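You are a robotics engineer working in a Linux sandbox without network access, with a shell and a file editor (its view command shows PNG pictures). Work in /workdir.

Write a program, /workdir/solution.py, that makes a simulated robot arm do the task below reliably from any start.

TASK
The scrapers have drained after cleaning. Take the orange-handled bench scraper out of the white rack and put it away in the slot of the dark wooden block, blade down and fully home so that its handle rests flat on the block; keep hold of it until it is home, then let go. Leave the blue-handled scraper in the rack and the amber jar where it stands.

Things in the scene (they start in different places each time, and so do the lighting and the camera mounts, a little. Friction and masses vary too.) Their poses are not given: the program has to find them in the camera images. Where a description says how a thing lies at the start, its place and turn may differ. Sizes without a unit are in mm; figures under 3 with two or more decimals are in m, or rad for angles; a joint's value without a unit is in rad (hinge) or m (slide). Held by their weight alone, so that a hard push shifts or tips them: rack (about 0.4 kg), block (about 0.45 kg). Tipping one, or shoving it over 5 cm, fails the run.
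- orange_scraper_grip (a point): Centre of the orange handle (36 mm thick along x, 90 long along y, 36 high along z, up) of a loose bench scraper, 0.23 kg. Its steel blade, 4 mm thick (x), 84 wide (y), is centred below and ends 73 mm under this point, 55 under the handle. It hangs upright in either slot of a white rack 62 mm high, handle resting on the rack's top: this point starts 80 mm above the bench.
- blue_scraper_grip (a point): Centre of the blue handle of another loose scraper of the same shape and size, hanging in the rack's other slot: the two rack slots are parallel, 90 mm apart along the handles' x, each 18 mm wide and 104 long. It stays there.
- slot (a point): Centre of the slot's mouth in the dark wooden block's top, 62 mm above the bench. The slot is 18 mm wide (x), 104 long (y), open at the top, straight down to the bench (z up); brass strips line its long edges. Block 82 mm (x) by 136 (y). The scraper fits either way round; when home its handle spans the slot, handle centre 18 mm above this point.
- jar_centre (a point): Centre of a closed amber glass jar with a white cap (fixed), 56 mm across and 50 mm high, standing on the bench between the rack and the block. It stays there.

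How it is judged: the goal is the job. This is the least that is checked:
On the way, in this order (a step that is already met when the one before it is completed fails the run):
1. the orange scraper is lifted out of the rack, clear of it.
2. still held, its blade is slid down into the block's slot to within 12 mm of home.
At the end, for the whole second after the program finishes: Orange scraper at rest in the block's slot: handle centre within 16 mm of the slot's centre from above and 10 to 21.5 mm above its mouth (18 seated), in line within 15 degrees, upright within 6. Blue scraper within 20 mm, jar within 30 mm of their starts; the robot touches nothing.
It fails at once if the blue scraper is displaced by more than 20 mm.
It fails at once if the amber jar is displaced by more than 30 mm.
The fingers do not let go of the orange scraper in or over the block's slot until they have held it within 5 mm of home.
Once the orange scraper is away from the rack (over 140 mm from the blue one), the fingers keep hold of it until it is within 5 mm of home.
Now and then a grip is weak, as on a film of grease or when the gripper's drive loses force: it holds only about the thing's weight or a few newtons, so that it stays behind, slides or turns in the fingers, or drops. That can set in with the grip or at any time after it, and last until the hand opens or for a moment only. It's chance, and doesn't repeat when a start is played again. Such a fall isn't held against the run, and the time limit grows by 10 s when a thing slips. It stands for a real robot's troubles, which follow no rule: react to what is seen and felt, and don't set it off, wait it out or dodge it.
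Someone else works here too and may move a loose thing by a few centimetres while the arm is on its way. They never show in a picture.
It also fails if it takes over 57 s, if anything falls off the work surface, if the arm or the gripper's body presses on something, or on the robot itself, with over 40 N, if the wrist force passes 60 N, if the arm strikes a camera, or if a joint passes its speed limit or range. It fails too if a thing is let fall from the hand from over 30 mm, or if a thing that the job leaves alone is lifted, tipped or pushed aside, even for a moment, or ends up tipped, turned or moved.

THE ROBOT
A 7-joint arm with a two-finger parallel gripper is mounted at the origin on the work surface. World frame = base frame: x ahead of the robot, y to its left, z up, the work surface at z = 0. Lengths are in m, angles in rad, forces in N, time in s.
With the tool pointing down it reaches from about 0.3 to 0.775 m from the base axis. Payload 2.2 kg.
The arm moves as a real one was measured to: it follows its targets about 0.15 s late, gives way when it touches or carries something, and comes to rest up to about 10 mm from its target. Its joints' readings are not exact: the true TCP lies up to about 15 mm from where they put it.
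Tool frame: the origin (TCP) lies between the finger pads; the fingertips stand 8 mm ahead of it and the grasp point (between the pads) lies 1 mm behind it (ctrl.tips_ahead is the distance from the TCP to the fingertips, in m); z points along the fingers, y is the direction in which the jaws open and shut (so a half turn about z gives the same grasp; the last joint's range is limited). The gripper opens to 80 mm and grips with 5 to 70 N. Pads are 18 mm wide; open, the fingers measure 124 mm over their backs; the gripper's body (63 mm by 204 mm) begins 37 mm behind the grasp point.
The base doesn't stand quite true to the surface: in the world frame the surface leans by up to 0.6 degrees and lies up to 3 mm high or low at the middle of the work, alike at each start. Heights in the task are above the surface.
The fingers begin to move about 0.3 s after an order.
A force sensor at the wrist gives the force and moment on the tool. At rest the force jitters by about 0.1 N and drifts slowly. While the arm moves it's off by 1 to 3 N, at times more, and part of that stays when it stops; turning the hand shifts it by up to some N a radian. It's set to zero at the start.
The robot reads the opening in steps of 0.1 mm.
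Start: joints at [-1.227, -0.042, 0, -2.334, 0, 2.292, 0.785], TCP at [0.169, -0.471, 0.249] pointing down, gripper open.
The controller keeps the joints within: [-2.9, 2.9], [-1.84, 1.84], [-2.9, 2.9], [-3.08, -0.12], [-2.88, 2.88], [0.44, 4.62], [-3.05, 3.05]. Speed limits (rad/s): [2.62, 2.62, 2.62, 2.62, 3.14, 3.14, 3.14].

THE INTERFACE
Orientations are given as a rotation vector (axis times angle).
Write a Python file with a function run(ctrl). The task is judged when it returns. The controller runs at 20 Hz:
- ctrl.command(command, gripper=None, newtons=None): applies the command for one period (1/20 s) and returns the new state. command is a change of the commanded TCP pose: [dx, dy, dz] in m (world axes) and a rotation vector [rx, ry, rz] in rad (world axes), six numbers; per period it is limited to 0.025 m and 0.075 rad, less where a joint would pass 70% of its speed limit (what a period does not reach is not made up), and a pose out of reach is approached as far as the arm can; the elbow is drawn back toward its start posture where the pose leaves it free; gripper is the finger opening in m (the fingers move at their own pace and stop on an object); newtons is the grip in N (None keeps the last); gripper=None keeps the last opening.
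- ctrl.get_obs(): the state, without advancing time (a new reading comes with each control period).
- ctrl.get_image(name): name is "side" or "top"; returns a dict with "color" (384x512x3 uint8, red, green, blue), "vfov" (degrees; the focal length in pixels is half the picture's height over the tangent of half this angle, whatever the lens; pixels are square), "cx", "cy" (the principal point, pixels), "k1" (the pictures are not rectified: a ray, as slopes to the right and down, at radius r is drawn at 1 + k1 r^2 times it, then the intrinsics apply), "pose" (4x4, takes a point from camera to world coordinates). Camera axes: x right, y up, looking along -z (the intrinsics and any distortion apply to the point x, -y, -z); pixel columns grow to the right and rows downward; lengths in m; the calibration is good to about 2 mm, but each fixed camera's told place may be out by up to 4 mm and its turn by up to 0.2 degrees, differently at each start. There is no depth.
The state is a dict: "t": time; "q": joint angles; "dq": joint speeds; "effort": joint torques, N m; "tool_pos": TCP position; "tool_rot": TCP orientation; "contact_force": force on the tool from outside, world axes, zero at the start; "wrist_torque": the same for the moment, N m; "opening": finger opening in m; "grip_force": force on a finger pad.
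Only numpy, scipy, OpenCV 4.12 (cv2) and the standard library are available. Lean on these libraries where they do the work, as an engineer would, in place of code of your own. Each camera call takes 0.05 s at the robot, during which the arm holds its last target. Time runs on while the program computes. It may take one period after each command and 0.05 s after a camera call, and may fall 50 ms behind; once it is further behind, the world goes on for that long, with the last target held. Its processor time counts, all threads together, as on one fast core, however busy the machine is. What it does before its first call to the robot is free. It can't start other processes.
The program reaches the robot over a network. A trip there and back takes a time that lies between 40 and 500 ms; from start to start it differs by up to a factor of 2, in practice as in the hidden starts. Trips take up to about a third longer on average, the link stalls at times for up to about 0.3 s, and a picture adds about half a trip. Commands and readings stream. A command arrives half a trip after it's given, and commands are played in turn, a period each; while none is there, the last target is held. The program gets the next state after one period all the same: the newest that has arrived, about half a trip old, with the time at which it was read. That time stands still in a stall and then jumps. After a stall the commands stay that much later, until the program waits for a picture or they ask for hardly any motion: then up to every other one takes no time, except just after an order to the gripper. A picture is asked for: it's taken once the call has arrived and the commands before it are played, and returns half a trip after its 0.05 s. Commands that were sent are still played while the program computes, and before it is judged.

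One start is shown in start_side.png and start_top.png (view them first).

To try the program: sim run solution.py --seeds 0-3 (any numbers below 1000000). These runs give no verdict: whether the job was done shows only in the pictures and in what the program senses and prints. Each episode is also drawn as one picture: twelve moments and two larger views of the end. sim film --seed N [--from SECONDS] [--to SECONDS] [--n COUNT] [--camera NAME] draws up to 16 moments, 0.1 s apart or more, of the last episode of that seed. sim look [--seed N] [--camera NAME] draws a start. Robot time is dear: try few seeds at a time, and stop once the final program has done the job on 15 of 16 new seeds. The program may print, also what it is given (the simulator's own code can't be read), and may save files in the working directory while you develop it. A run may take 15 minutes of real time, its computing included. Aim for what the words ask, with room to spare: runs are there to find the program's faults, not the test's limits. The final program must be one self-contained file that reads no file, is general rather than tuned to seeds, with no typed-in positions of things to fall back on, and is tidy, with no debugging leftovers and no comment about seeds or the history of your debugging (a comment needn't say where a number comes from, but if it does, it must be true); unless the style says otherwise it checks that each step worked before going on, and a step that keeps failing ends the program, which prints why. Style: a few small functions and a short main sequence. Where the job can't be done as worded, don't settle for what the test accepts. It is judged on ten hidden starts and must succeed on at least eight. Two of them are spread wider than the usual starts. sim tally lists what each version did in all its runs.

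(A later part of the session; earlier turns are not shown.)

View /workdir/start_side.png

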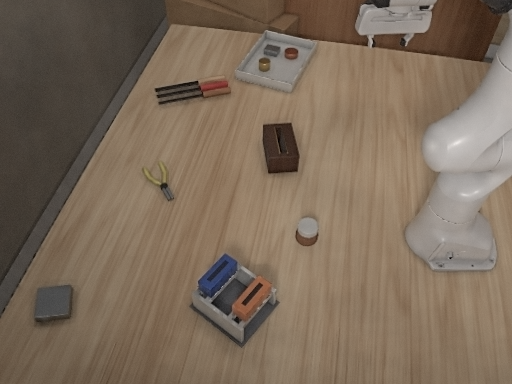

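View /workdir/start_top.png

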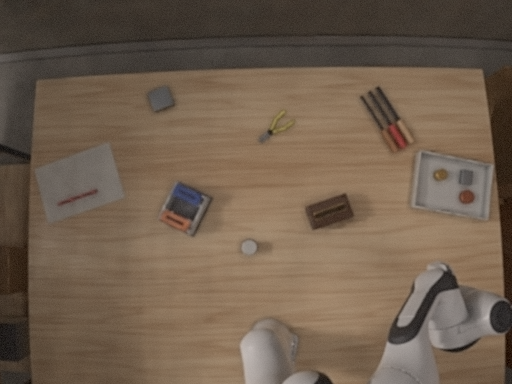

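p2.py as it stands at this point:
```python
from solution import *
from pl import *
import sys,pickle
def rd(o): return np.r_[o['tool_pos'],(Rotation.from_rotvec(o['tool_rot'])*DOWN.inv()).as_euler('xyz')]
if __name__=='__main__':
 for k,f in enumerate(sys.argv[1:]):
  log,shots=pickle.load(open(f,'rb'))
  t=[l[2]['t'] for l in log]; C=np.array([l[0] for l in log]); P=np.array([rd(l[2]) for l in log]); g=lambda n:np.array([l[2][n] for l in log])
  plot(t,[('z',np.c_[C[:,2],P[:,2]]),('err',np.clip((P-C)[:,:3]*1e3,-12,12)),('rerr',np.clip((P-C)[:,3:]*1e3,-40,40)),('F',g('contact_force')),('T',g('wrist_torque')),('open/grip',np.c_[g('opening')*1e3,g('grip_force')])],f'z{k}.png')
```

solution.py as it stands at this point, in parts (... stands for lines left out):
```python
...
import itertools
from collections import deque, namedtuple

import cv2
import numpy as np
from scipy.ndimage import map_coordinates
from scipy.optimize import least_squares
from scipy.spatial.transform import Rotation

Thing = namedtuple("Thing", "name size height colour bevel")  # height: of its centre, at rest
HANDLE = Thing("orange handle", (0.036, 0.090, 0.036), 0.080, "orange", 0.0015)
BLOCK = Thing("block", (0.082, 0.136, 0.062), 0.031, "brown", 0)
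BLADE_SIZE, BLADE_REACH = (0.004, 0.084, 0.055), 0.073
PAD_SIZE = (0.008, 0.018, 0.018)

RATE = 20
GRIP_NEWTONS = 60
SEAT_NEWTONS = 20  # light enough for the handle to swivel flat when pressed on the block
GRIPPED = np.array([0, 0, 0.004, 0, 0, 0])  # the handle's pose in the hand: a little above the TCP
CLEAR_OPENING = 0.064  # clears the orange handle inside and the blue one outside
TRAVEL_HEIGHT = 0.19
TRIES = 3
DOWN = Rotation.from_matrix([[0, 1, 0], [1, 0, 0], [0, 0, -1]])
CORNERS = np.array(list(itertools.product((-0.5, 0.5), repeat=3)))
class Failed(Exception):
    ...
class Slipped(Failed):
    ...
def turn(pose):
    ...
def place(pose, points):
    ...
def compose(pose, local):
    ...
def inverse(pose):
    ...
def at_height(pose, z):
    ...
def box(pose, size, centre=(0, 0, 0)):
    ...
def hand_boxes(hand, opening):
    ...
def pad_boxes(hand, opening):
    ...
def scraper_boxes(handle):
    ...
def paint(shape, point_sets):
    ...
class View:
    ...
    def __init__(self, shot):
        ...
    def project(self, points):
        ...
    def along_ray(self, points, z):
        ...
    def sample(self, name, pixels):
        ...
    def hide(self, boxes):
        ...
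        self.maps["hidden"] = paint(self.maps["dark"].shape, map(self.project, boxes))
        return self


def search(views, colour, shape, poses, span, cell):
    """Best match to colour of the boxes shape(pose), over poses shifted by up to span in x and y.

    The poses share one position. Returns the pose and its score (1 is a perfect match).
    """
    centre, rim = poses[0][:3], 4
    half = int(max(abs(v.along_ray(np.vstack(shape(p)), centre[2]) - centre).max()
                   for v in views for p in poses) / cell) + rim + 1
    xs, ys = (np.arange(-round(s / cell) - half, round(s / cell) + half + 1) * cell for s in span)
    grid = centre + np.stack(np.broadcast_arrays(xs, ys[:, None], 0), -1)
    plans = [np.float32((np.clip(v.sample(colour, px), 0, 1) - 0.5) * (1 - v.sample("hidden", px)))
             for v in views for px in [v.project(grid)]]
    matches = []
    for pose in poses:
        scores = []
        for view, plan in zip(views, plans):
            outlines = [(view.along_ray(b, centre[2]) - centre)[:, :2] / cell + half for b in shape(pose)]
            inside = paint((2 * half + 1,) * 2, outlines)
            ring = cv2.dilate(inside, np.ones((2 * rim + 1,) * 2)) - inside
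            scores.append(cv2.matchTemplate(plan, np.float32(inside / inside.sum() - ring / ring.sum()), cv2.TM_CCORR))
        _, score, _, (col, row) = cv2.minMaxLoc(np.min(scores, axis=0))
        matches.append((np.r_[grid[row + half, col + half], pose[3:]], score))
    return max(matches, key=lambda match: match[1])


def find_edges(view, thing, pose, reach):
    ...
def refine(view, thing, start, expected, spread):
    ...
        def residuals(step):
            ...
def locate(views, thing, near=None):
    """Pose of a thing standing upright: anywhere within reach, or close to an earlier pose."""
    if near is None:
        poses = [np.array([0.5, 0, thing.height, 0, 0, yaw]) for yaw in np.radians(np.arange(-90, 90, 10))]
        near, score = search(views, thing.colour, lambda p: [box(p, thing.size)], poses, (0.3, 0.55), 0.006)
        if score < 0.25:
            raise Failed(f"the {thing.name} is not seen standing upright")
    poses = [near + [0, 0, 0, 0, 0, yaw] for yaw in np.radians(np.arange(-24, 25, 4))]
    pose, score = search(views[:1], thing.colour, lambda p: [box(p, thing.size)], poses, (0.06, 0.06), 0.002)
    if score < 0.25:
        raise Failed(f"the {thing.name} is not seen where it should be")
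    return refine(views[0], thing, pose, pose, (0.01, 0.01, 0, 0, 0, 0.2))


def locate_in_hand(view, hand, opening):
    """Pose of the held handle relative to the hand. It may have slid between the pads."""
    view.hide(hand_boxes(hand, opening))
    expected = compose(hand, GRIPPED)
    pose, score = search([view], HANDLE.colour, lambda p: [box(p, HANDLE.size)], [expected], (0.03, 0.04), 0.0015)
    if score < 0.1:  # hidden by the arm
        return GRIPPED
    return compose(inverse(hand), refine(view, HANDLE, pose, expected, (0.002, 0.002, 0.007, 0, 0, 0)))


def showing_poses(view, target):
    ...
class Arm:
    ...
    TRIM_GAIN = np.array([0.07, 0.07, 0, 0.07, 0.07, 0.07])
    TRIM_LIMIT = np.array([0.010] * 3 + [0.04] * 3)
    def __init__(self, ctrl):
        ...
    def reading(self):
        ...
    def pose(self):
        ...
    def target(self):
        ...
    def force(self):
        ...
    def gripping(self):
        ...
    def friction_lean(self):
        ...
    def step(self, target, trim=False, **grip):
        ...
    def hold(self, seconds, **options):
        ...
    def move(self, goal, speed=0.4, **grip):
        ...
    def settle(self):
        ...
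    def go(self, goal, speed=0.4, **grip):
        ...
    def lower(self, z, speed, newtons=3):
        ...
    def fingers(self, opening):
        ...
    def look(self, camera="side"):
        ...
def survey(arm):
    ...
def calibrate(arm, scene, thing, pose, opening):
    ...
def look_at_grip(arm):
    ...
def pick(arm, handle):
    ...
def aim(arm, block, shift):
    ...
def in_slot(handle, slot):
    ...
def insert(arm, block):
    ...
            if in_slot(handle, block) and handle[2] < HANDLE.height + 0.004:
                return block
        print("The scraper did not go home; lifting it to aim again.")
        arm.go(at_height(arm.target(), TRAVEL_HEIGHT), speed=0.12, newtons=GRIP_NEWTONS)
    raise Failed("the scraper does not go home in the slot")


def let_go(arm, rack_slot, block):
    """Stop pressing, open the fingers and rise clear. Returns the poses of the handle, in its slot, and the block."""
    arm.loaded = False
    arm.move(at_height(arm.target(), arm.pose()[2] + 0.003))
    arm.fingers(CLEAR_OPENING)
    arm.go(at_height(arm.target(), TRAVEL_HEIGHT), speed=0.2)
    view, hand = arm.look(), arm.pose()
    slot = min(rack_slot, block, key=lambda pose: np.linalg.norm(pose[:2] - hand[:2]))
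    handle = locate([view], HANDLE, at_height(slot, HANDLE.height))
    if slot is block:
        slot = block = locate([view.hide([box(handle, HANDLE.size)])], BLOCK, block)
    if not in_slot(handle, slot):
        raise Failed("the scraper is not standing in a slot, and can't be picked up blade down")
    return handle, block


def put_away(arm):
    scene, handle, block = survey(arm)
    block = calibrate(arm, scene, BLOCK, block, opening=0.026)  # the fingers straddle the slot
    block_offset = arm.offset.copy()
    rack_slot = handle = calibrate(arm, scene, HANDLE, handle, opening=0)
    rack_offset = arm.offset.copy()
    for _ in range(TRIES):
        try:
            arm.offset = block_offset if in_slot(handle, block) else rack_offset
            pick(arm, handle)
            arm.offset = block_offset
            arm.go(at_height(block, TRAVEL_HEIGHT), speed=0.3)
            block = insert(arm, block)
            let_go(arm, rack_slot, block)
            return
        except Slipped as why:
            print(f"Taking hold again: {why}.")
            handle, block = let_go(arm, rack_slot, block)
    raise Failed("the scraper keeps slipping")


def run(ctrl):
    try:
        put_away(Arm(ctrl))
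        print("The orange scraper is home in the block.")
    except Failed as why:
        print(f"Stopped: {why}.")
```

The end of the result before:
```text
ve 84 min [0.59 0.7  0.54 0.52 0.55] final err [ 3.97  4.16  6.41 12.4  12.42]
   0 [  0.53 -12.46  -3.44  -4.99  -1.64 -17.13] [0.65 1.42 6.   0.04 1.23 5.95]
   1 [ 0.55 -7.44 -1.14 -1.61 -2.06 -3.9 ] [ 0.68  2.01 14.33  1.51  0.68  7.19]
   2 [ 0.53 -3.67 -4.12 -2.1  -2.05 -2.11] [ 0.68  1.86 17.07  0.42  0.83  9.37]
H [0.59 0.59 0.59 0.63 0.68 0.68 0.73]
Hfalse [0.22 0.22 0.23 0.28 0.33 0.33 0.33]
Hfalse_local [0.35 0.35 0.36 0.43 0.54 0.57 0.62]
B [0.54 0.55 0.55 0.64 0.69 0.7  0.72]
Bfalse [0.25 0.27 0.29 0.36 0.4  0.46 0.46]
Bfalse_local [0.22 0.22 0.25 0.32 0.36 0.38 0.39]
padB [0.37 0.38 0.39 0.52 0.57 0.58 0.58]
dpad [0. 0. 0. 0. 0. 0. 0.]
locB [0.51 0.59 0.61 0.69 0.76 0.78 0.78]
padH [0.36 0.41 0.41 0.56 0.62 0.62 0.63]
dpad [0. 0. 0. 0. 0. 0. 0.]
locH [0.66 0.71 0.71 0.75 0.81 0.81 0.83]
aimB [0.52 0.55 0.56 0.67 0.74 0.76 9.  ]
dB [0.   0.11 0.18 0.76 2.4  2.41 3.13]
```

```bash
cd /workdir; cp new.py solution.py; python3 - <<'E'
s=open('solution.py').read()
def rep(a,b):
    global s
    assert s.count(a)==1,a
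    s=s.replace(a,b)
s=s.replace("score < 0.25","score < LEAST_SCORE")
rep("TRIES = 3\n","LEAST_SCORE = 0.28  # of a match in a picture\nTRIES = 3\n")
rep("if score < 0.1:  # hidden by the arm","if score < 0.5:  # no better than if the hand hid all of it")
rep("(1 is a perfect match).","(1 is a perfect match; hidden parts count half).")
rep('''            let_go(arm, rack_slot, block)
            return
''','''            handle, block = let_go(arm, rack_slot, block)
            return np.linalg.norm(handle[:2] - block[:2])
''')
rep('''def put_away(arm):
''','''def put_away(arm):
    """The whole job. Returns how far the handle ends from the slot's centre."""
''')
rep('''        put_away(Arm(ctrl))
        print("The orange scraper is home in the block.")''','''        miss = put_away(Arm(ctrl))
        print(f"The orange scraper is home in the block, {miss * 1000:.0f} mm from the slot's centre.")''')
rep('''Thing = namedtuple("Thing", "name size height colour bevel")  # height: of its centre, at rest''','''Thing = namedtuple("Thing", "name size height colour bevel")  # height: of its centre above the bench, at rest''')
open('solution.py','w').write(s)
E
cat solution.py; awk 'length>120' solution.py
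```

```text
"""Move the orange bench scraper from the rack into the slot of the wooden block.

Things and hand are all located in the side camera, so that its mounting error cancels;
heights, which it can't tell from distance, are found by touch.
A pose is [x, y, z, roll, pitch, yaw]. The hand's pose is that of a handle it would hold:
with no rotation it points down and its jaws close along x.
"""
import itertools
from collections import deque, namedtuple

import cv2
import numpy as np
from scipy.ndimage import map_coordinates
from scipy.optimize import least_squares
from scipy.spatial.transform import Rotation

Thing = namedtuple("Thing", "name size height colour bevel")  # height: of its centre above the bench, at rest
HANDLE = Thing("orange handle", (0.036, 0.090, 0.036), 0.080, "orange", 0.0015)
BLOCK = Thing("block", (0.082, 0.136, 0.062), 0.031, "brown", 0)
BLADE_SIZE, BLADE_REACH = (0.004, 0.084, 0.055), 0.073
PAD_SIZE = (0.008, 0.018, 0.018)

RATE = 20
GRIP_NEWTONS = 60
SEAT_NEWTONS = 20  # light enough for the handle to swivel flat when pressed on the block
GRIPPED = np.array([0, 0, 0.004, 0, 0, 0])  # the handle's pose in the hand: a little above the TCP
CLEAR_OPENING = 0.064  # clears the orange handle inside and the blue one outside
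TRAVEL_HEIGHT = 0.19
LEAST_SCORE = 0.28  # of a match in a picture
TRIES = 3

DOWN = Rotation.from_matrix([[0, 1, 0], [1, 0, 0], [0, 0, -1]])
CORNERS = np.array(list(itertools.product((-0.5, 0.5), repeat=3)))


class Failed(Exception):
    """A step did not work."""


class Slipped(Failed):
    """The hold on the scraper is lost or no good, and nothing hangs in the fingers."""


# ---------------------------------------------------------------- geometry

def turn(pose):
    return Rotation.from_euler("xyz", pose[3:])


def place(pose, points):
    """World positions of points given in the frame of pose."""
    return pose[:3] + turn(pose).apply(points)


def compose(pose, local):
    return np.r_[place(pose, local[:3]), (turn(pose) * turn(local)).as_euler("xyz")]


def inverse(pose):
    back = turn(pose).inv()
    return np.r_[-back.apply(pose[:3]), back.as_euler("xyz")]


def at_height(pose, z):
    return np.r_[pose[:2], z, pose[3:]]


def box(pose, size, centre=(0, 0, 0)):
    return place(pose, CORNERS * size + centre)


def hand_boxes(hand, opening):
    """Gripper body with wrist, and the two fingers."""
    return [box(hand, (0.204, 0.056, 0.2), (0, 0, 0.138))] + [
        box(hand, (0.022, 0.022, 0.05), (side * (opening / 2 + 0.011), 0, 0.017)) for side in (-1, 1)]


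def pad_boxes(hand, opening):
    return [box(hand, PAD_SIZE, (side * (opening + PAD_SIZE[0]) / 2, 0, 0.001)) for side in (-1, 1)]


def scraper_boxes(handle):
    return [box(handle, HANDLE.size), box(handle, BLADE_SIZE, (0, 0, BLADE_SIZE[2] / 2 - BLADE_REACH))]


def paint(shape, point_sets):
    """Mask of the convex hulls of sets of (column, row) points."""
    mask = np.zeros(shape, np.uint8)
    for points in point_sets:
        cv2.fillConvexPoly(mask, cv2.convexHull(np.int32(np.round(points * 16))), 1, shift=4)
    return mask


# ---------------------------------------------------------------- vision

class View:
    """A picture as colour maps relative to the bench, with its camera model."""

    def __init__(self, shot):
        rgb = shot["color"].astype(np.float32)
        self.focal = len(rgb) / 2 / np.tan(np.radians(shot["vfov"]) / 2)
        self.centre, self.k1 = np.array([shot["cx"], shot["cy"]]), shot["k1"]
        self.axes, self.eye = shot["pose"][:3, :3] * [1, -1, -1], shot["pose"][:3, 3]
        r, g, b = cv2.split(rgb / np.median(rgb[100:300:4, 130:380:4], axis=(0, 1)))
        dark, tint = 1 - 0.3 * r - 0.6 * g - 0.1 * b, (r - g) / (r + g + 0.1)
        self.maps = {"dark": dark, "warm": 3 * (r - g), "hidden": np.zeros(r.shape, np.uint8),
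                     "orange": np.minimum((r - np.maximum(g, b) - 0.03) / 0.13, (r - 0.42) / 0.2),
                     "brown": np.minimum(dark / 0.45, tint / 0.06 + 0.4),
                     "black": (dark - 0.1) / 0.7}

    def project(self, points):
        local = (points - self.eye) @ self.axes
        slope = local[..., :2] / local[..., 2:]
        return self.centre + self.focal * slope * (1 + self.k1 * (slope ** 2).sum(-1, keepdims=True))

    def along_ray(self, points, z):
        """The points at height z that look the same as these."""
        return self.eye + (points - self.eye) * (z - self.eye[2]) / (points[..., 2:] - self.eye[2])

    def sample(self, name, pixels):
        return map_coordinates(self.maps[name], [pixels[..., 1], pixels[..., 0]], order=1, mode="nearest")

    def hide(self, boxes):
        """Ignore whatever these boxes cover."""
        self.maps["hidden"] = paint(self.maps["dark"].shape, map(self.project, boxes))
        return self


def search(views, colour, shape, poses, span, cell):
    """Best match to colour of the boxes shape(pose), over poses shifted by up to span in x and y.

    The poses share one position. Returns the pose and its score (1 is a perfect match; hidden parts count half).
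    """
    centre, rim = poses[0][:3], 4
    half = int(max(abs(v.along_ray(np.vstack(shape(p)), centre[2]) - centre).max()
                   for v in views for p in poses) / cell) + rim + 1
    xs, ys = (np.arange(-round(s / cell) - half, round(s / cell) + half + 1) * cell for s in span)
    grid = centre + np.stack(np.broadcast_arrays(xs, ys[:, None], 0), -1)
    pixels = [view.project(grid) for view in views]
    hiddens = [np.float32(view.sample("hidden", px)) for view, px in zip(views, pixels)]
    plans = [np.clip(view.sample(colour, px), 0, 1 - hidden) for view, px, hidden in zip(views, pixels, hiddens)]
    matches = []
    for pose in poses:
        scores = []
        for view, plan, hidden in zip(views, plans, hiddens):
            outlines = [(view.along_ray(b, centre[2]) - centre)[:, :2] / cell + half for b in shape(pose)]
            inside = np.float32(paint((2 * half + 1,) * 2, outlines))
            ring = cv2.dilate(inside, np.ones((2 * rim + 1,) * 2)) - inside
            scores.append(cv2.matchTemplate(plan + hidden / 2, inside / inside.sum(), cv2.TM_CCORR)
                          - cv2.matchTemplate(plan, ring / ring.sum(), cv2.TM_CCORR))
        _, score, _, (col, row) = cv2.minMaxLoc(np.min(scores, axis=0))
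        matches.append((np.r_[grid[row + half, col + half], pose[3:]], score))
    return max(matches, key=lambda match: match[1])


def find_edges(view, thing, pose, reach):
    """Visible points on the thing's outline, their normals, and the nearby edges in the picture."""
    corners = CORNERS * np.subtract(thing.size, thing.bevel)
    pixels = view.project(place(pose, corners))
    hull = cv2.convexHull(np.float32(pixels), returnPoints=False)[:, 0]
    points, normals = [], []
    for i, j in zip(hull, np.roll(hull, -1)):
        side = pixels[j] - pixels[i]
        length = np.linalg.norm(side)
        for share in np.arange(2, length - 2) / length:
            points.append(corners[i] + share * (corners[j] - corners[i]))
            normals.append([side[1] / length, -side[0] / length])
    points, normals = np.array(points), np.array(normals)
    steps = np.arange(-reach - 0.75, reach + 0.8, 0.25)
    scans = view.project(place(pose, points))[:, None] + steps[:, None] * normals[:, None]
    colours = np.stack([view.sample(channel, scans) for channel in ("dark", "warm")], -1)
    contrast = colours[:, :4].mean(1) - colours[:, -4:].mean(1)
    drop = np.einsum("nsc,nc->ns", colours[:, :-6] - colours[:, 6:], contrast)
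    seen = (drop.max(1) > 0.005) & ~view.sample("hidden", scans[:, 7:-7]).any(1)
    edges = scans[np.arange(len(scans)), drop.argmax(1) + 3]
    return points[seen], normals[seen], edges[seen]


def refine(view, thing, start, expected, spread):
    """Fit the thing's outline to the picture. spread: how far it may be from expected, in its own frame."""
    spread = np.maximum(spread, 1e-5)
    change = compose(inverse(expected), start) / spread
    for reach in (3, 2, 2):
        points, normals, edges = find_edges(view, thing, compose(expected, change * spread), reach)
        if len(points) < 15:
            break

        def residuals(step):
            x = change + step
            miss = ((view.project(place(compose(expected, x * spread), points)) - edges) * normals).sum(1)
            return np.r_[np.sign(miss) * np.sqrt(0.5 * np.log1p((miss / 0.6) ** 2)), x]

        change = change + least_squares(residuals, np.zeros(6), method="lm", max_nfev=60, ftol=1e-3).x
    return compose(expected, change * spread)


def locate(views, thing, near=None):
    """Pose of a thing standing upright: anywhere within reach, or close to an earlier pose."""
    if near is None:
        poses = [np.array([0.5, 0, thing.height, 0, 0, yaw]) for yaw in np.radians(np.arange(-90, 90, 10))]
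        near, score = search(views, thing.colour, lambda p: [box(p, thing.size)], poses, (0.3, 0.55), 0.006)
        if score < LEAST_SCORE:
            raise Failed(f"the {thing.name} is not seen standing upright")
    poses = [near + [0, 0, 0, 0, 0, yaw] for yaw in np.radians(np.arange(-24, 25, 4))]
    pose, score = search(views[:1], thing.colour, lambda p: [box(p, thing.size)], poses, (0.06, 0.06), 0.002)
    if score < LEAST_SCORE:
        raise Failed(f"the {thing.name} is not seen where it should be")
    return refine(views[0], thing, pose, pose, (0.01, 0.01, 0, 0, 0, 0.2))


def locate_in_hand(view, hand, opening):
    """Pose of the held handle relative to the hand. It may have slid between the pads."""
    view.hide(hand_boxes(hand, opening))
    expected = compose(hand, GRIPPED)
    pose, score = search([view], HANDLE.colour, lambda p: [box(p, HANDLE.size)], [expected], (0.03, 0.04), 0.0015)
    if score < 0.5:  # no better than if the hand hid all of it
        return GRIPPED
    return compose(inverse(hand), refine(view, HANDLE, pose, expected, (0.002, 0.002, 0.007, 0, 0, 0)))


def showing_poses(view, target):
    """Hand poses near target that show the open pads to the camera, those against bare bench first."""
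    view.maps["clutter"] = cv2.dilate(view.maps["dark"], np.ones((23, 19)))
    options = []
    for dx, dy, z in itertools.product(np.arange(-0.18, 0.01, 0.02), (-0.08, -0.04, 0), (0.18, 0.22)):
        spot = np.array([target[0] + dx, target[1] + dy, z])
        sight = spot - view.eye
        steepness = np.arctan2(-sight[2], np.hypot(*sight[:2]))
        pose = np.r_[spot, max(steepness - 0.7, 0), 0, np.arctan2(sight[0], -sight[1])]
        clutter = view.sample("clutter", view.project(np.mean(pad_boxes(pose, 0.08), axis=1))).max()
        awkward = not 0.35 < np.hypot(*spot[:2]) < 0.74
        options.append((max(clutter, 0.25) + np.linalg.norm([dx, dy, z - 0.18]) + awkward, pose))
    return [pose for _, pose in sorted(options, key=lambda option: option[0])]


# ---------------------------------------------------------------- motion

class Arm:
    """Moves the hand in the side camera's world, making up for the arm's tracking error."""

    TRIM_GAIN = np.array([0.07, 0.07, 0, 0.07, 0.07, 0.07])
    TRIM_LIMIT = np.array([0.010] * 3 + [0.04] * 3)

    def __init__(self, ctrl):
        self.ctrl, self.state = ctrl, ctrl.get_obs()
        self.offset = np.zeros(6)  # true pose minus reading
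        self.trim, self.rising, self.loaded = np.zeros(6), 0.0, False
        self.sent = self.reading()
        self.targets = deque([self.sent], maxlen=12)  # covers the delay from command to reading
        self.forces = deque([0.0], maxlen=6)

    def reading(self):
        rotation = Rotation.from_rotvec(self.state["tool_rot"]) * DOWN.inv()
        return np.r_[self.state["tool_pos"], rotation.as_euler("xyz")]

    def pose(self):
        return self.reading() + self.offset

    def target(self):
        return self.targets[-1] + self.offset

    def force(self):
        """Smoothed upward force on the hand."""
        return np.median(self.forces)

    def gripping(self):
        return self.state["grip_force"] > GRIP_NEWTONS / 4

    def friction_lean(self):
        """Joint friction swings the hand outward while it rises and inward while it sinks: lean against it."""
        x, y, z, _, _, yaw = self.targets[-1]
        climb = z - self.targets[-2][2]
        if abs(climb) > 1e-5:
            self.rising += 0.4 * (np.sign(climb) - self.rising)
        out = np.arctan2(y, x)
        return self.rising * np.array([-0.0035 * np.cos(out), -0.0035 * np.sin(out), 0.001,
                                       -0.012 * np.sin(out - yaw), 0.012 * np.cos(out - yaw), 0])

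    def step(self, target, trim=False, **grip):
        """One control period. With trim, the tracking error is integrated."""
        self.targets.append(target - self.offset)
        now = self.reading()
        error = np.clip(now, np.min(self.targets, 0), np.max(self.targets, 0)) - now
        self.trim = np.clip(self.trim + self.TRIM_GAIN * error * trim, -self.TRIM_LIMIT, self.TRIM_LIMIT)
        pose = self.targets[-1] + self.trim + self.friction_lean()
        change = np.r_[pose[:3] - self.sent[:3], (turn(pose) * turn(self.sent).inv()).as_rotvec()]
        self.state, self.sent = self.ctrl.command(change, **grip), pose
        self.forces.append(self.state["contact_force"][2])
        if self.loaded and abs(self.state["opening"] - HANDLE.size[0]) > 0.004:
            raise Slipped("the scraper has left the fingers")

    def hold(self, seconds, **options):
        for _ in range(round(seconds * RATE)):
            self.step(self.target(), **options)

    def move(self, goal, speed=0.4, **grip):
        start = self.target()
        way = goal - start
        seconds = 1.5 * max(np.linalg.norm(way[:3]) / speed, np.linalg.norm(way[3:]) / 1.4, 0.25)
        for share in np.linspace(0, 1, int(seconds * RATE) + 2)[1:]:
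            self.step(start + way * share ** 2 * (3 - 2 * share), **grip)

    def settle(self):
        """Wait, two seconds at most, until the hand is at rest."""
        places = deque(maxlen=6)
        for _ in range(2 * RATE):
            self.step(self.target())
            places.append(self.state["tool_pos"])
            if len(places) == places.maxlen and np.ptp(places, axis=0).max() < 0.0015:
                return

    def go(self, goal, speed=0.4, **grip):
        """Move, come to rest, and make up any way that the controller's limits cut off."""
        for _ in range(TRIES):
            self.move(goal, speed, **grip)
            self.settle()
            short = self.pose() - goal
            if (abs(short) < [0.02] * 3 + [0.1] * 3).all():
                return
            self.sent = self.sent + short
            self.targets.append(self.targets[-1] + short)
        raise Failed("the arm does not reach its target")

    def lower(self, z, speed, newtons=3):
        """Go straight down to height z, slower while off line. Stops and returns True on meeting something."""
        limit, waited = self.force() + newtons, 0
        while waited < 8:
            pace = np.interp(np.linalg.norm((self.pose() - self.target())[:2]), (0.0025, 0.005), (1, 0.4))
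            height = max(z, self.target()[2] - pace * speed / RATE)
            waited += height == z
            self.step(at_height(self.target(), height), trim=height > z)
            if min(self.forces[-1], self.forces[-2]) > limit:
                self.hold(0.35)
                if self.force() > limit:
                    return True
        return False

    def fingers(self, opening):
        """Order the fingers and wait until they are there or have closed on something."""
        self.loaded = False
        self.hold(0.5, gripper=opening, newtons=GRIP_NEWTONS)
        for _ in range(RATE):
            if (opening == 0 and self.gripping()) or abs(self.state["opening"] - opening) < 0.002:
                return
            self.hold(1 / RATE)

    def look(self, camera="side"):
        shot = self.ctrl.get_image(camera)
        self.state = self.ctrl.get_obs()
        return View(shot)


# ---------------------------------------------------------------- steps

def survey(arm):
    """Find the orange handle and the block. Returns the side view and their poses."""
    for tries_left in reversed(range(TRIES)):
        views = [arm.look("side"), arm.look("top")]
        try:
            return views[0], locate(views, HANDLE), locate(views, BLOCK)
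        except Failed:
            if not tries_left:
                raise


def calibrate(arm, scene, thing, pose, opening):
    """Measure the arm's offset near a thing: see the pads, then touch its top. Returns the thing's fresh pose."""
    for spot in showing_poses(scene, pose)[:TRIES]:
        if arm.target()[2] < 0.15:
            arm.move(at_height(arm.target(), 0.15))
        arm.go(spot, gripper=0.08)
        view, reading = arm.look(), arm.reading()
        pads, score = search([view], "black", lambda p: pad_boxes(p, arm.state["opening"]),
                             [arm.pose()], (0.03, 0.04), 0.001)
        if score < LEAST_SCORE:
            continue
        arm.offset[:3] = pads[:3] - reading[:3]
        pose = locate([view], thing, pose)
        touch = pose[2] + thing.size[2] / 2 + arm.ctrl.tips_ahead
        arm.go(at_height(pose, touch + 0.024), speed=0.2, gripper=opening)
        if arm.lower(touch - 0.03, speed=0.02):
            arm.offset[:3] = view.along_ray(pads[:3], reading[2] + touch - arm.reading()[2]) - reading[:3]
            return pose
    raise Failed(f"the pads were not seen, or the top of the {thing.name} was not felt")


def look_at_grip(arm):
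    """Returns a view with hand and scraper left out, and the held handle's pose in the hand."""
    view, hand, opening = arm.look(), arm.pose(), arm.state["opening"]
    grip = locate_in_hand(view, hand, opening)
    return view.hide(hand_boxes(hand, opening) + scraper_boxes(compose(hand, grip))), grip


def pick(arm, handle):
    """Grip the handle and lift it out, checking that it comes along while the blade is still in its slot."""
    depth = handle[2] - GRIPPED[2]
    arm.move(at_height(handle, handle[2] + 0.045), speed=0.2)
    arm.fingers(CLEAR_OPENING)
    if arm.lower(depth, speed=0.04, newtons=4):
        raise Slipped("the fingers met something on the way down")
    arm.fingers(0)
    if not arm.gripping():
        raise Slipped("the fingers do not grip")
    arm.loaded = True
    arm.go(at_height(handle, depth + 0.03), speed=0.07)
    _, grip = look_at_grip(arm)
    if grip[2] < GRIPPED[2] - 0.008 or not arm.gripping():
        arm.lower(depth, speed=0.04)
        raise Slipped("the grip is weak")
    arm.move(at_height(handle, TRAVEL_HEIGHT), speed=0.13)


def aim(arm, block, shift):
    """Line the blade up over the slot as both are seen now. Returns the block's pose and the hand's when home."""
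    for _ in range(TRIES):
        view, grip = look_at_grip(arm)
        block = locate([view], BLOCK, block)
        seated = np.array([0, shift, HANDLE.height - BLOCK.height, 0, 0, 0])
        home = compose(compose(block, seated), inverse(grip))
        change = home - arm.target()
        arm.move(at_height(home, home[2] + BLADE_SIZE[2] + 0.035), speed=0.1)
        if np.linalg.norm(change[:2]) < 0.008:
            break
        arm.settle()
    return block, home


def in_slot(handle, slot):
    return (abs(compose(inverse(slot), handle)[:2]) < [0.012, 0.015]).all()


def insert(arm, block):
    """Slide the blade into the slot until the handle is felt and seen to rest on the block."""
    for shift in (0, 0.006, -0.006):  # along the slot, in case the blade has swung between the pads
        block, home = aim(arm, block, shift)
        if arm.lower(home[2] - 0.03, speed=0.03) and arm.pose()[2] < home[2] + 0.025:
            arm.hold(0.6, newtons=SEAT_NEWTONS)
            _, grip = look_at_grip(arm)
            handle = compose(arm.pose(), grip)
            if in_slot(handle, block) and handle[2] < HANDLE.height + 0.004:
                return block
        print("The scraper did not go home; lifting it to aim again.")
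        arm.go(at_height(arm.target(), TRAVEL_HEIGHT), speed=0.12, newtons=GRIP_NEWTONS)
    raise Failed("the scraper does not go home in the slot")


def let_go(arm, rack_slot, block):
    """Stop pressing, open the fingers and rise clear. Returns the poses of the handle, in its slot, and the block."""
    arm.loaded = False
    arm.move(at_height(arm.target(), arm.pose()[2] + 0.003))
    arm.fingers(CLEAR_OPENING)
    arm.go(at_height(arm.target(), TRAVEL_HEIGHT), speed=0.2)
    view, hand = arm.look(), arm.pose()
    slot = min(rack_slot, block, key=lambda pose: np.linalg.norm(pose[:2] - hand[:2]))
    handle = locate([view], HANDLE, at_height(slot, HANDLE.height))
    if slot is block:
        slot = block = locate([view.hide([box(handle, HANDLE.size)])], BLOCK, block)
    if not in_slot(handle, slot):
        raise Failed("the scraper is not standing in a slot, and can't be picked up blade down")
    return handle, block


def put_away(arm):
    """The whole job. Returns how far the handle ends from the slot's centre."""
    scene, handle, block = survey(arm)
    block = calibrate(arm, scene, BLOCK, block, opening=0.026)  # the fingers straddle the slot
    block_offset = arm.offset.copy()
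    rack_slot = handle = calibrate(arm, scene, HANDLE, handle, opening=0)
    rack_offset = arm.offset.copy()
    for _ in range(TRIES):
        try:
            arm.offset = block_offset if in_slot(handle, block) else rack_offset
            pick(arm, handle)
            arm.offset = block_offset
            arm.go(at_height(block, TRAVEL_HEIGHT), speed=0.3)
            block = insert(arm, block)
            handle, block = let_go(arm, rack_slot, block)
            return np.linalg.norm(handle[:2] - block[:2])
        except Slipped as why:
            print(f"Taking hold again: {why}.")
            handle, block = let_go(arm, rack_slot, block)
    raise Failed("the scraper keeps slipping")


def run(ctrl):
    try:
        miss = put_away(Arm(ctrl))
        print(f"The orange scraper is home in the block, {miss * 1000:.0f} mm from the slot's centre.")
    except Failed as why:
        print(f"Stopped: {why}.")
```

```bash
cd /workdir; python3 - <<'E'
s=open('solution.py').read()
def rep(a,b):
    global s
    assert s.count(a)==1,a
    s=s.replace(a,b)
def between(a,b,c):
    global s
    i=s.index(a); j=s.index(b,i) if b else len(s); s=s[:i]+c+s[j:]
between("    def settle(","            waited += height",'''    def settle(self):
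        """Wait, two seconds at most, until fresh readings show the hand at rest."""
        places = {}
        for _ in range(2 * RATE):
            self.step(self.target())
            places[self.state["t"]] = self.state["tool_pos"]
            recent = list(places.values())[-5:]
            if len(recent) == 5 and np.ptp(recent, axis=0).max() < 0.0015:
                return

    def arrived(self):
        return (abs(self.pose() - self.target()) < [0.02] * 3 + [0.1] * 3).all()

    def go(self, goal, speed=0.4, **grip):
        """Move, come to rest, and make up any way that the controller's limits cut off."""
        for _ in range(TRIES):
            self.move(goal, speed, **grip)
            self.settle()
            if not self.arrived():
                self.hold(1)  # the link may only have stalled
            if self.arrived():
                return
            self.sent = self.sent + self.pose() - goal
            self.targets.append(self.reading())
        raise Failed("the arm does not reach its target")

    def lower(self, z, speed, newtons=3):
        """Go straight down to height z, slower while off line or behind. Stops and returns True on contact."""
        limit, waited = self.force() + newtons, 0
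        while waited < 8:
            error = self.pose() - self.target()
            pace = min(np.interp(np.hypot(*error[:2]), (0.0025, 0.005), (1, 0.4)),
                       np.interp(error[2], (0.014, 0.018), (1, 0.2)))
            height = max(z, self.target()[2] - pace * speed / RATE)
''')
rep('''        self.maps = {"dark": dark,''','''        # dark and warm serve to find edges; orange, brown and black run from 0 off that colour to 1 on it
        self.maps = {"dark": dark,''')
rep('''def insert(arm, block):
    """Slide the blade into the slot until the handle is felt and seen to rest on the block."""''','''def insert(arm, block):
    """Slide the blade into the slot until the handle is felt and seen to rest on the block, whose pose it returns."""''')
rep('''    for _ in range(TRIES):
        view, grip = look_at_grip(arm)
        block = locate([view], BLOCK, block)
        seated = np.array([0, shift, HANDLE.height - BLOCK.height, 0, 0, 0])
''','''    seated = np.array([0, shift, HANDLE.height - BLOCK.height, 0, 0, 0])
    for _ in range(TRIES):
        view, grip = look_at_grip(arm)
        block = locate([view], BLOCK, block)
''')
open('solution.py','w').write(s)
E
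awk 'length>120' solution.py; sim run solution.py --seeds 100-107
```

```text
seed 100: ran (34.03 s, 1.01 s of it while the program computed)
  peaks (forces smoothed over 0.04 s; joint_speed as a share of its limit): {'wrist_N': 15.26, 'joint_speed': 0.59}
  printed:
    The orange scraper is home in the block, 4 mm from the slot's centre.
seed 101: ran (34.75 s, 0.99 s of it while the program computed)
  peaks (forces smoothed over 0.04 s; joint_speed as a share of its limit): {'wrist_N': 18.06, 'joint_speed': 0.48}
  printed:
    The orange scraper is home in the block, 1 mm from the slot's centre.
seed 102: ran (35.58 s, 1.01 s of it while the program computed)
  peaks (forces smoothed over 0.04 s; joint_speed as a share of its limit): {'wrist_N': 18.24, 'joint_speed': 0.64}; upsets: ['block was moved 26 mm at 3.0 s']
  printed:
    The orange scraper is home in the block, 1 mm from the slot's centre.
seed 103: ran (37.58 s, 1.0 s of it while the program computed)
  peaks (forces smoothed over 0.04 s; joint_speed as a share of its limit): {'wrist_N': 12.99, 'joint_speed': 0.34}; upsets: ['block was moved 18 mm at 3.3 s']
  printed:
    The orange scraper is home in the block, 1 mm from the slot's centre.
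seed 104: ran (37.41 s, 1.02 s of it while the program computed)
  peaks (forces smoothed over 0.04 s; joint_speed as a share of its limit): {'wrist_N': 15.2, 'joint_speed': 0.59}
  printed:
    The orange scraper is home in the block, 1 mm from the slot's centre.
seed 105: ran (34.89 s, 1.01 s of it while the program computed)
  peaks (forces smoothed over 0.04 s; joint_speed as a share of its limit): {'wrist_N': 13.93, 'joint_speed': 0.53}; upsets: ['block was moved 29 mm at 3.2 s']
  printed:
    The orange scraper is home in the block, 2 mm from the slot's centre.
seed 106: ran (36.23 s, 1.0 s of it while the program computed)
  peaks (forces smoothed over 0.04 s; joint_speed as a share of its limit): {'wrist_N': 19.84, 'joint_speed': 0.59}
  printed:
    Stopped: the scraper is not standing in a slot, and can't be picked up blade down.
seed 107: ran (35.56 s, 1.04 s of it while the program computed)
  peaks (forces smoothed over 0.04 s; joint_speed as a share of its limit): {'wrist_N': 20.21, 'joint_speed': 0.33}
  printed:
    The orange scraper is home in the block, 3 mm from the slot's centre.
seed 100 drawn, picture: /workdir/pics/film_55_100.png
seed 101 drawn, picture: /workdir/pics/film_55_101.png
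seed 102 drawn, picture: /workdir/pics/film_55_102.png
seed 103 drawn, picture: /workdir/pics/film_55_103.png
seed 104 drawn, picture: /workdir/pics/film_55_104.png
seed 105 drawn, picture: /workdir/pics/film_55_105.png
seed 106 drawn, picture: /workdir/pics/film_55_106.png
seed 107 drawn, picture: /workdir/pics/film_55_107.png
8 run
```

View /workdir/pics/film_55_106.png

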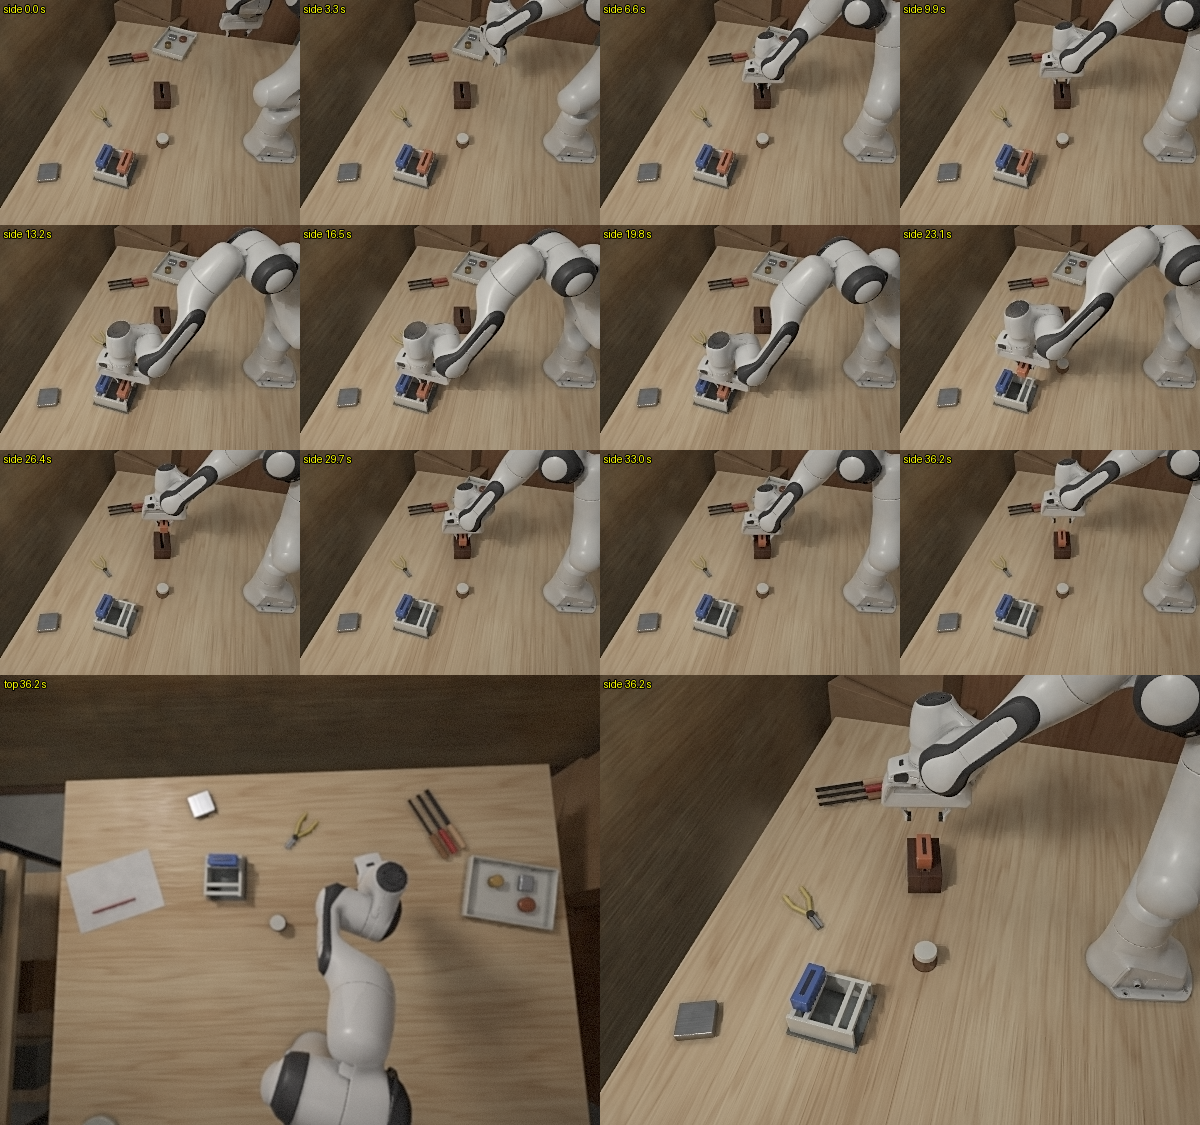

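```bash
cd /workdir; cat solution.py tail.py > dev.py; sim run dev.py --seeds 106 | tee o.txt
cat > t8.py <<'E'
from p2 import *
import solution as S,glob
cv2.setNumThreads(1)
np.set_printoptions(precision=1,suppress=True,linewidth=200)
s0=S.search; SC=[]
def spy(*a): r=s0(*a); SC.append(r); return r
S.search=spy
fs=[f for f in sorted(glob.glob('d/r*.pkl')) if f>'d/r2192' and '220104259' not in f]
for f in fs:
    log,shots=pickle.load(open(f,'rb')); sc=[View(shots[i][1]) for i in (0,1)]
    b=locate([View(shots[2][1])],BLOCK,locate(sc,BLOCK)); v=View(shots[-1][1])
    h=locate([v],HANDLE,at_height(b,.08)); h0=SC[-1]; b2=locate([v.hide([box(h,HANDLE.size)])],BLOCK,b); b0=SC[-1]
    d=lambda p:compose(inverse(b),p)[[0,1,5]]*1e3
    print(f,d(h0[0]),d(h),'|',d(b0[0]),d(b2),round(b0[1],2))
E
OMP_NUM_THREADS=1 python3 t8.py
```

```text
seed 106: ran (36.53 s, 1.29 s of it while the program computed)
  peaks (forces smoothed over 0.04 s; joint_speed as a share of its limit): {'wrist_N': 19.83, 'joint_speed': 0.6}
  printed:
      8.8 calibrate (array([ 0.7,  4.6, -3.8]), array([ 485.3, -165.9,  252.5]))
      15.3 calibrate (array([-1.1,  0.3, -8.9]), array([540.4, 271.9, -63.7]))
      21.3 look_at_grip [-0.8  0.1  1.9 -0. ] handle z 102.8 F -2.0 grip 60
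      25.6 look_at_grip [-1.8  0.6 -3.3 -0. ] handle z 184.4 F -1.3 grip 60
      31.5 look_at_grip [-1.2  0.1  3.9 -0. ] handle z 80.5 F 17.4 grip 20
    Stopped: the scraper is not standing in a slot, and can't be picked up blade down.
    blue moved [-0.1 -0.  -2.6]
    d/r220620635.pkl
seed 106 drawn, picture: /workdir/pics/film_56_106.png
1 run
d/r219270000.pkl [-0.4 -4.5  0. ] [-0.5 -2.3 -6.8] | [1.1 1.7 0. ] [ 0.2 -1.4  5.2] 0.53
d/r219273203.pkl [ 6.5 -3.2 -0. ] [  5.9  -0.3 -62.4] | [ -19.9   13.6 -418.9] [ -18.7    8.  -467.3] 0.55
d/r219274688.pkl [4.5 0.4 0. ] [ 4.6  0.3 -8.4] | [-1.   1.7  0. ] [ 0.6 -0.4 -0.2] 0.64
d/r219276432.pkl [6.3 0.7 0. ] [1.5 1.4 0.1] | [ -2.6   1.  -69.8] [ 1.1 -0.9 10.6] 0.57
d/r219405457.pkl [  2.4  -1.5 -69.8] [ 6.1 -1.  -1.5] | [  -9.5    6.1 -209.4] [  -6.1    0.  -152.2] 0.58
d/r219405780.pkl [ 3.5 -2.8 -0. ] [ 2.9 -1.3 10.4] | [-0.8  1.8 -0. ] [ 0.9 -0.6  6.1] 0.61
d/r219406984.pkl [2.3 3.3 0. ] [ 2.4  1.7 -8.4] | [0. 0. 0.] [ 0.2 -0.7  0.8] 0.61
d/r219424297.pkl [   0.6   -1.9 -139.6] [-1.2 -0.9 -7.7] | [0. 0. 0.] [ 0.4 -0.3  2.1] 0.58
d/r219475778.pkl [ 1.9  2.1 -0. ] [  9.8   2.1 -25.8] | [-0.1  2.  -0. ] [ 0.4 -0.9 -1.1] 0.52
d/r219481311.pkl [  3.5  -2.7 -69.8] [ 3.  -3.4 -3.9] | [ 2.  -0.4 -0. ] [ 2.1 -2.5  6.5] 0.52
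d/r219745910.pkl [ 2.5 -1.3 -0. ] [-0.7  0.   4.6] | [  -7.6    3.8 -139.6] [ 0.6 -0.6  5.5] 0.58
d/r219747022.pkl [ 3.9 -2.1 -0. ] [  3.6  -2.9 -17. ] | [ 2.  -0.1 -0. ] [ 1.6 -1.5  3.3] 0.53
d/r219748261.pkl [ 1.6 -2.4 -0. ] [ 1.4 -0.1 -9.1] | [ 0.  0. -0.] [ 0.5 -0.6  3. ] 0.52
d/r219752907.pkl [ 5.9  0.8 -0. ] [11.2  0.8  2.7] | [ -19.9   13.5 -418.9] [ -15.3    5.  -400.8] 0.54
d/r219802215.pkl [-0.2 -2.  -0. ] [-0.5  0.9 -1.8] | [ 14.5  26.8 418.9] [ 14.9   1.  226.7] 0.41
d/r219808236.pkl [-0.7 -1.9  0. ] [ -0.2  -0.6 -17.5] | [ 0. -0.  0.] [ 0.1 -0.7  1.3] 0.62
d/r219814339.pkl [15.1  1.8  0. ] [15.2 -0.6 -6.4] | [14. -2.  0.] [14.2 -3.4  1.7] 0.64
d/r219816274.pkl [12.  1. -0.] [ 15.7   2.  -88. ] | [14.   1.1 -0. ] [14.3 -1.5  4.3] 0.6
d/r219951132.pkl [ 3.8 -1.1  0. ] [ 2.5 -0.3 -3.6] | [0. 0. 0.] [ 1.  -1.6  3.9] 0.59
d/r219999556.pkl [-0.2  2.  -0. ] [  3.1   2.7 -84.9] | [  -6.3    3.5 -139.6] [ 0.3 -0.8 -0.2] 0.6
d/r220053011.pkl [-2.6 -1.1  0. ] [-2.2 -1.8 -2.8] | [0. 0. 0.] [ 0.1 -0.9  1. ] 0.63
d/r220143957.pkl [ -2.   -0.2 -69.8] [-1.3 -0.9 -7.8] | [-0.2  2.  -0. ] [ 0.4 -0.9 -6.2] 0.47
d/r220279419.pkl [-1.9 -0.6 -0. ] [-1.8  1.  -1.9] | [ 0.  0. -0.] [ 0.7 -0.8 -0.7] 0.63
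d/r220319771.pkl [ 1.6 -6.1  0. ] [ 1.7 -4.8  1.9] | [-0.  0.  0.] [ 0.3 -1.1 -2.4] 0.55
d/r220620635.pkl [ 3.4 -2.9 -0. ] [ 2.5 -1.3 -6.9] | [-40.7   2.2 -69.8] [-38.4  -0.3 -38.8] 0.45
```

```bash
cd /workdir; cat > t9.py <<'E'
from p2 import *
import solution as S,glob
from multiprocessing import Pool
cv2.setNumThreads(1)
np.set_printoptions(precision=2,suppress=True,linewidth=200)
fs=[f for f in sorted(glob.glob('d/r*.pkl')) if f>'d/r2192' and '220104259' not in f]
FN=dict(cur=lambda d,t:np.minimum(d/.45,t/.06+.4),a=lambda d,t:np.minimum((d-.2)/.3,(t-.0)/.06),b=lambda d,t:np.minimum((d-.25)/.25,(t-.01)/.05),c=lambda d,t:np.minimum((d-.15)/.3,(t-.015)/.05))
def mk(sh,k):
    v=View(sh); rgb=sh['color'].astype(np.float32); r,g,b=cv2.split(rgb/np.median(rgb[100:300:4,130:380:4],axis=(0,1))); v.maps['brown']=FN[k](v.maps['dark'],(r-g)/(r+g+.1)); return v
s0=S.search; SC=[]
def spy(*a): r=s0(*a); SC.append(r); return r
S.search=spy; S.LEAST_SCORE=-1
def job(a):
    k,f=a; log,shots=pickle.load(open(f,'rb')); sc=[mk(shots[i][1],k) for i in (0,1)]
    p=locate(sc,BLOCK); out=[SC[-2][1],SC[-1][1]]
    for v in sc: v.maps['brown']*=1-S.paint((384,512),[v.project(S.box(p,np.array(BLOCK.size)+.02))])
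    locate(sc,BLOCK); out.append(out[0]-SC[-2][1])
    b=locate([mk(shots[2][1],k)],BLOCK,p); out.append(SC[-1][1])
    e=lambda q:np.linalg.norm((q-b)[:2])*1e3+abs(q-b)[5]*50
    m=9;d=d0=0
    for n,im,i in shots[4:]:
        tg,off,o=log[min(i,len(log)-1)]; hand=rd(o)+off
        if abs(o['opening']-.036)<.002 and hand[1]<0 and hand[2]>.12:
            q=locate([mk(im,k).hide(hand_boxes(hand,.036)+scraper_boxes(hand))],BLOCK,b); m=min(m,SC[-1][1]); d=max(d,e(q)); d0=max(d0,e(SC[-1][0]))
    v=mk(shots[-1][1],k); h=locate([v],HANDLE,at_height(b,.08)); q=locate([v.hide([box(h,HANDLE.size)])],BLOCK,b)
    c=v.project(b[:3]).round().astype(int); crop=lambda a:a[c[1]-45:c[1]+35,c[0]-45:c[0]+45]
    return out+[m,d0,d,SC[-1][1],e(SC[-1][0]),e(q)],np.uint8(np.clip(crop(v.maps['brown']),0,1)*255)
if __name__=='__main__':
  ims=[]
  for k in FN:
    with Pool(4) as p: O=p.map(job,[(k,f) for f in fs])
    R=np.array([o[0] for o in O]); print(k,'min glob,loc,margin,cal,aim',R[:,:5].min(0),'aim err',R[:,5].max().round(1),R[:,6].max().round(1),'final',R[:,7].min().round(2),np.sort(R[:,9])[-6:])
    ims.append(np.hstack([O[i][1] for i in (1,4,6,9,13,14,-1)]))
  cv2.imwrite('z.png',cv2.resize(np.vstack(ims),None,fx=3,fy=3))
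E
OMP_NUM_THREADS=1 python3 t9.py
```

View /workdir/z.png

```text
cur min glob,loc,margin,cal,aim [0.54 0.52 0.15 0.51 0.52] aim err 2.8 3.2 final 0.41 [14.62 14.71 26.3  36.14 40.31 43.69]
a min glob,loc,margin,cal,aim [0.46 0.55 0.17 0.55 0.58] aim err 2.8 3.2 final 0.56 [ 2.04  2.39  3.1   3.56 14.63 14.71]
b min glob,loc,margin,cal,aim [0.38 0.52 0.14 0.52 0.55] aim err 2.8 3.2 final 0.55 [ 2.06  2.45  3.1   3.56 14.63 14.71]
c min glob,loc,margin,cal,aim [0.33 0.28 0.04 0.28 0.29] aim err 84.7 104.5 final 0.3 [ 2.39  2.9   3.09  3.56 14.63 14.68]
```

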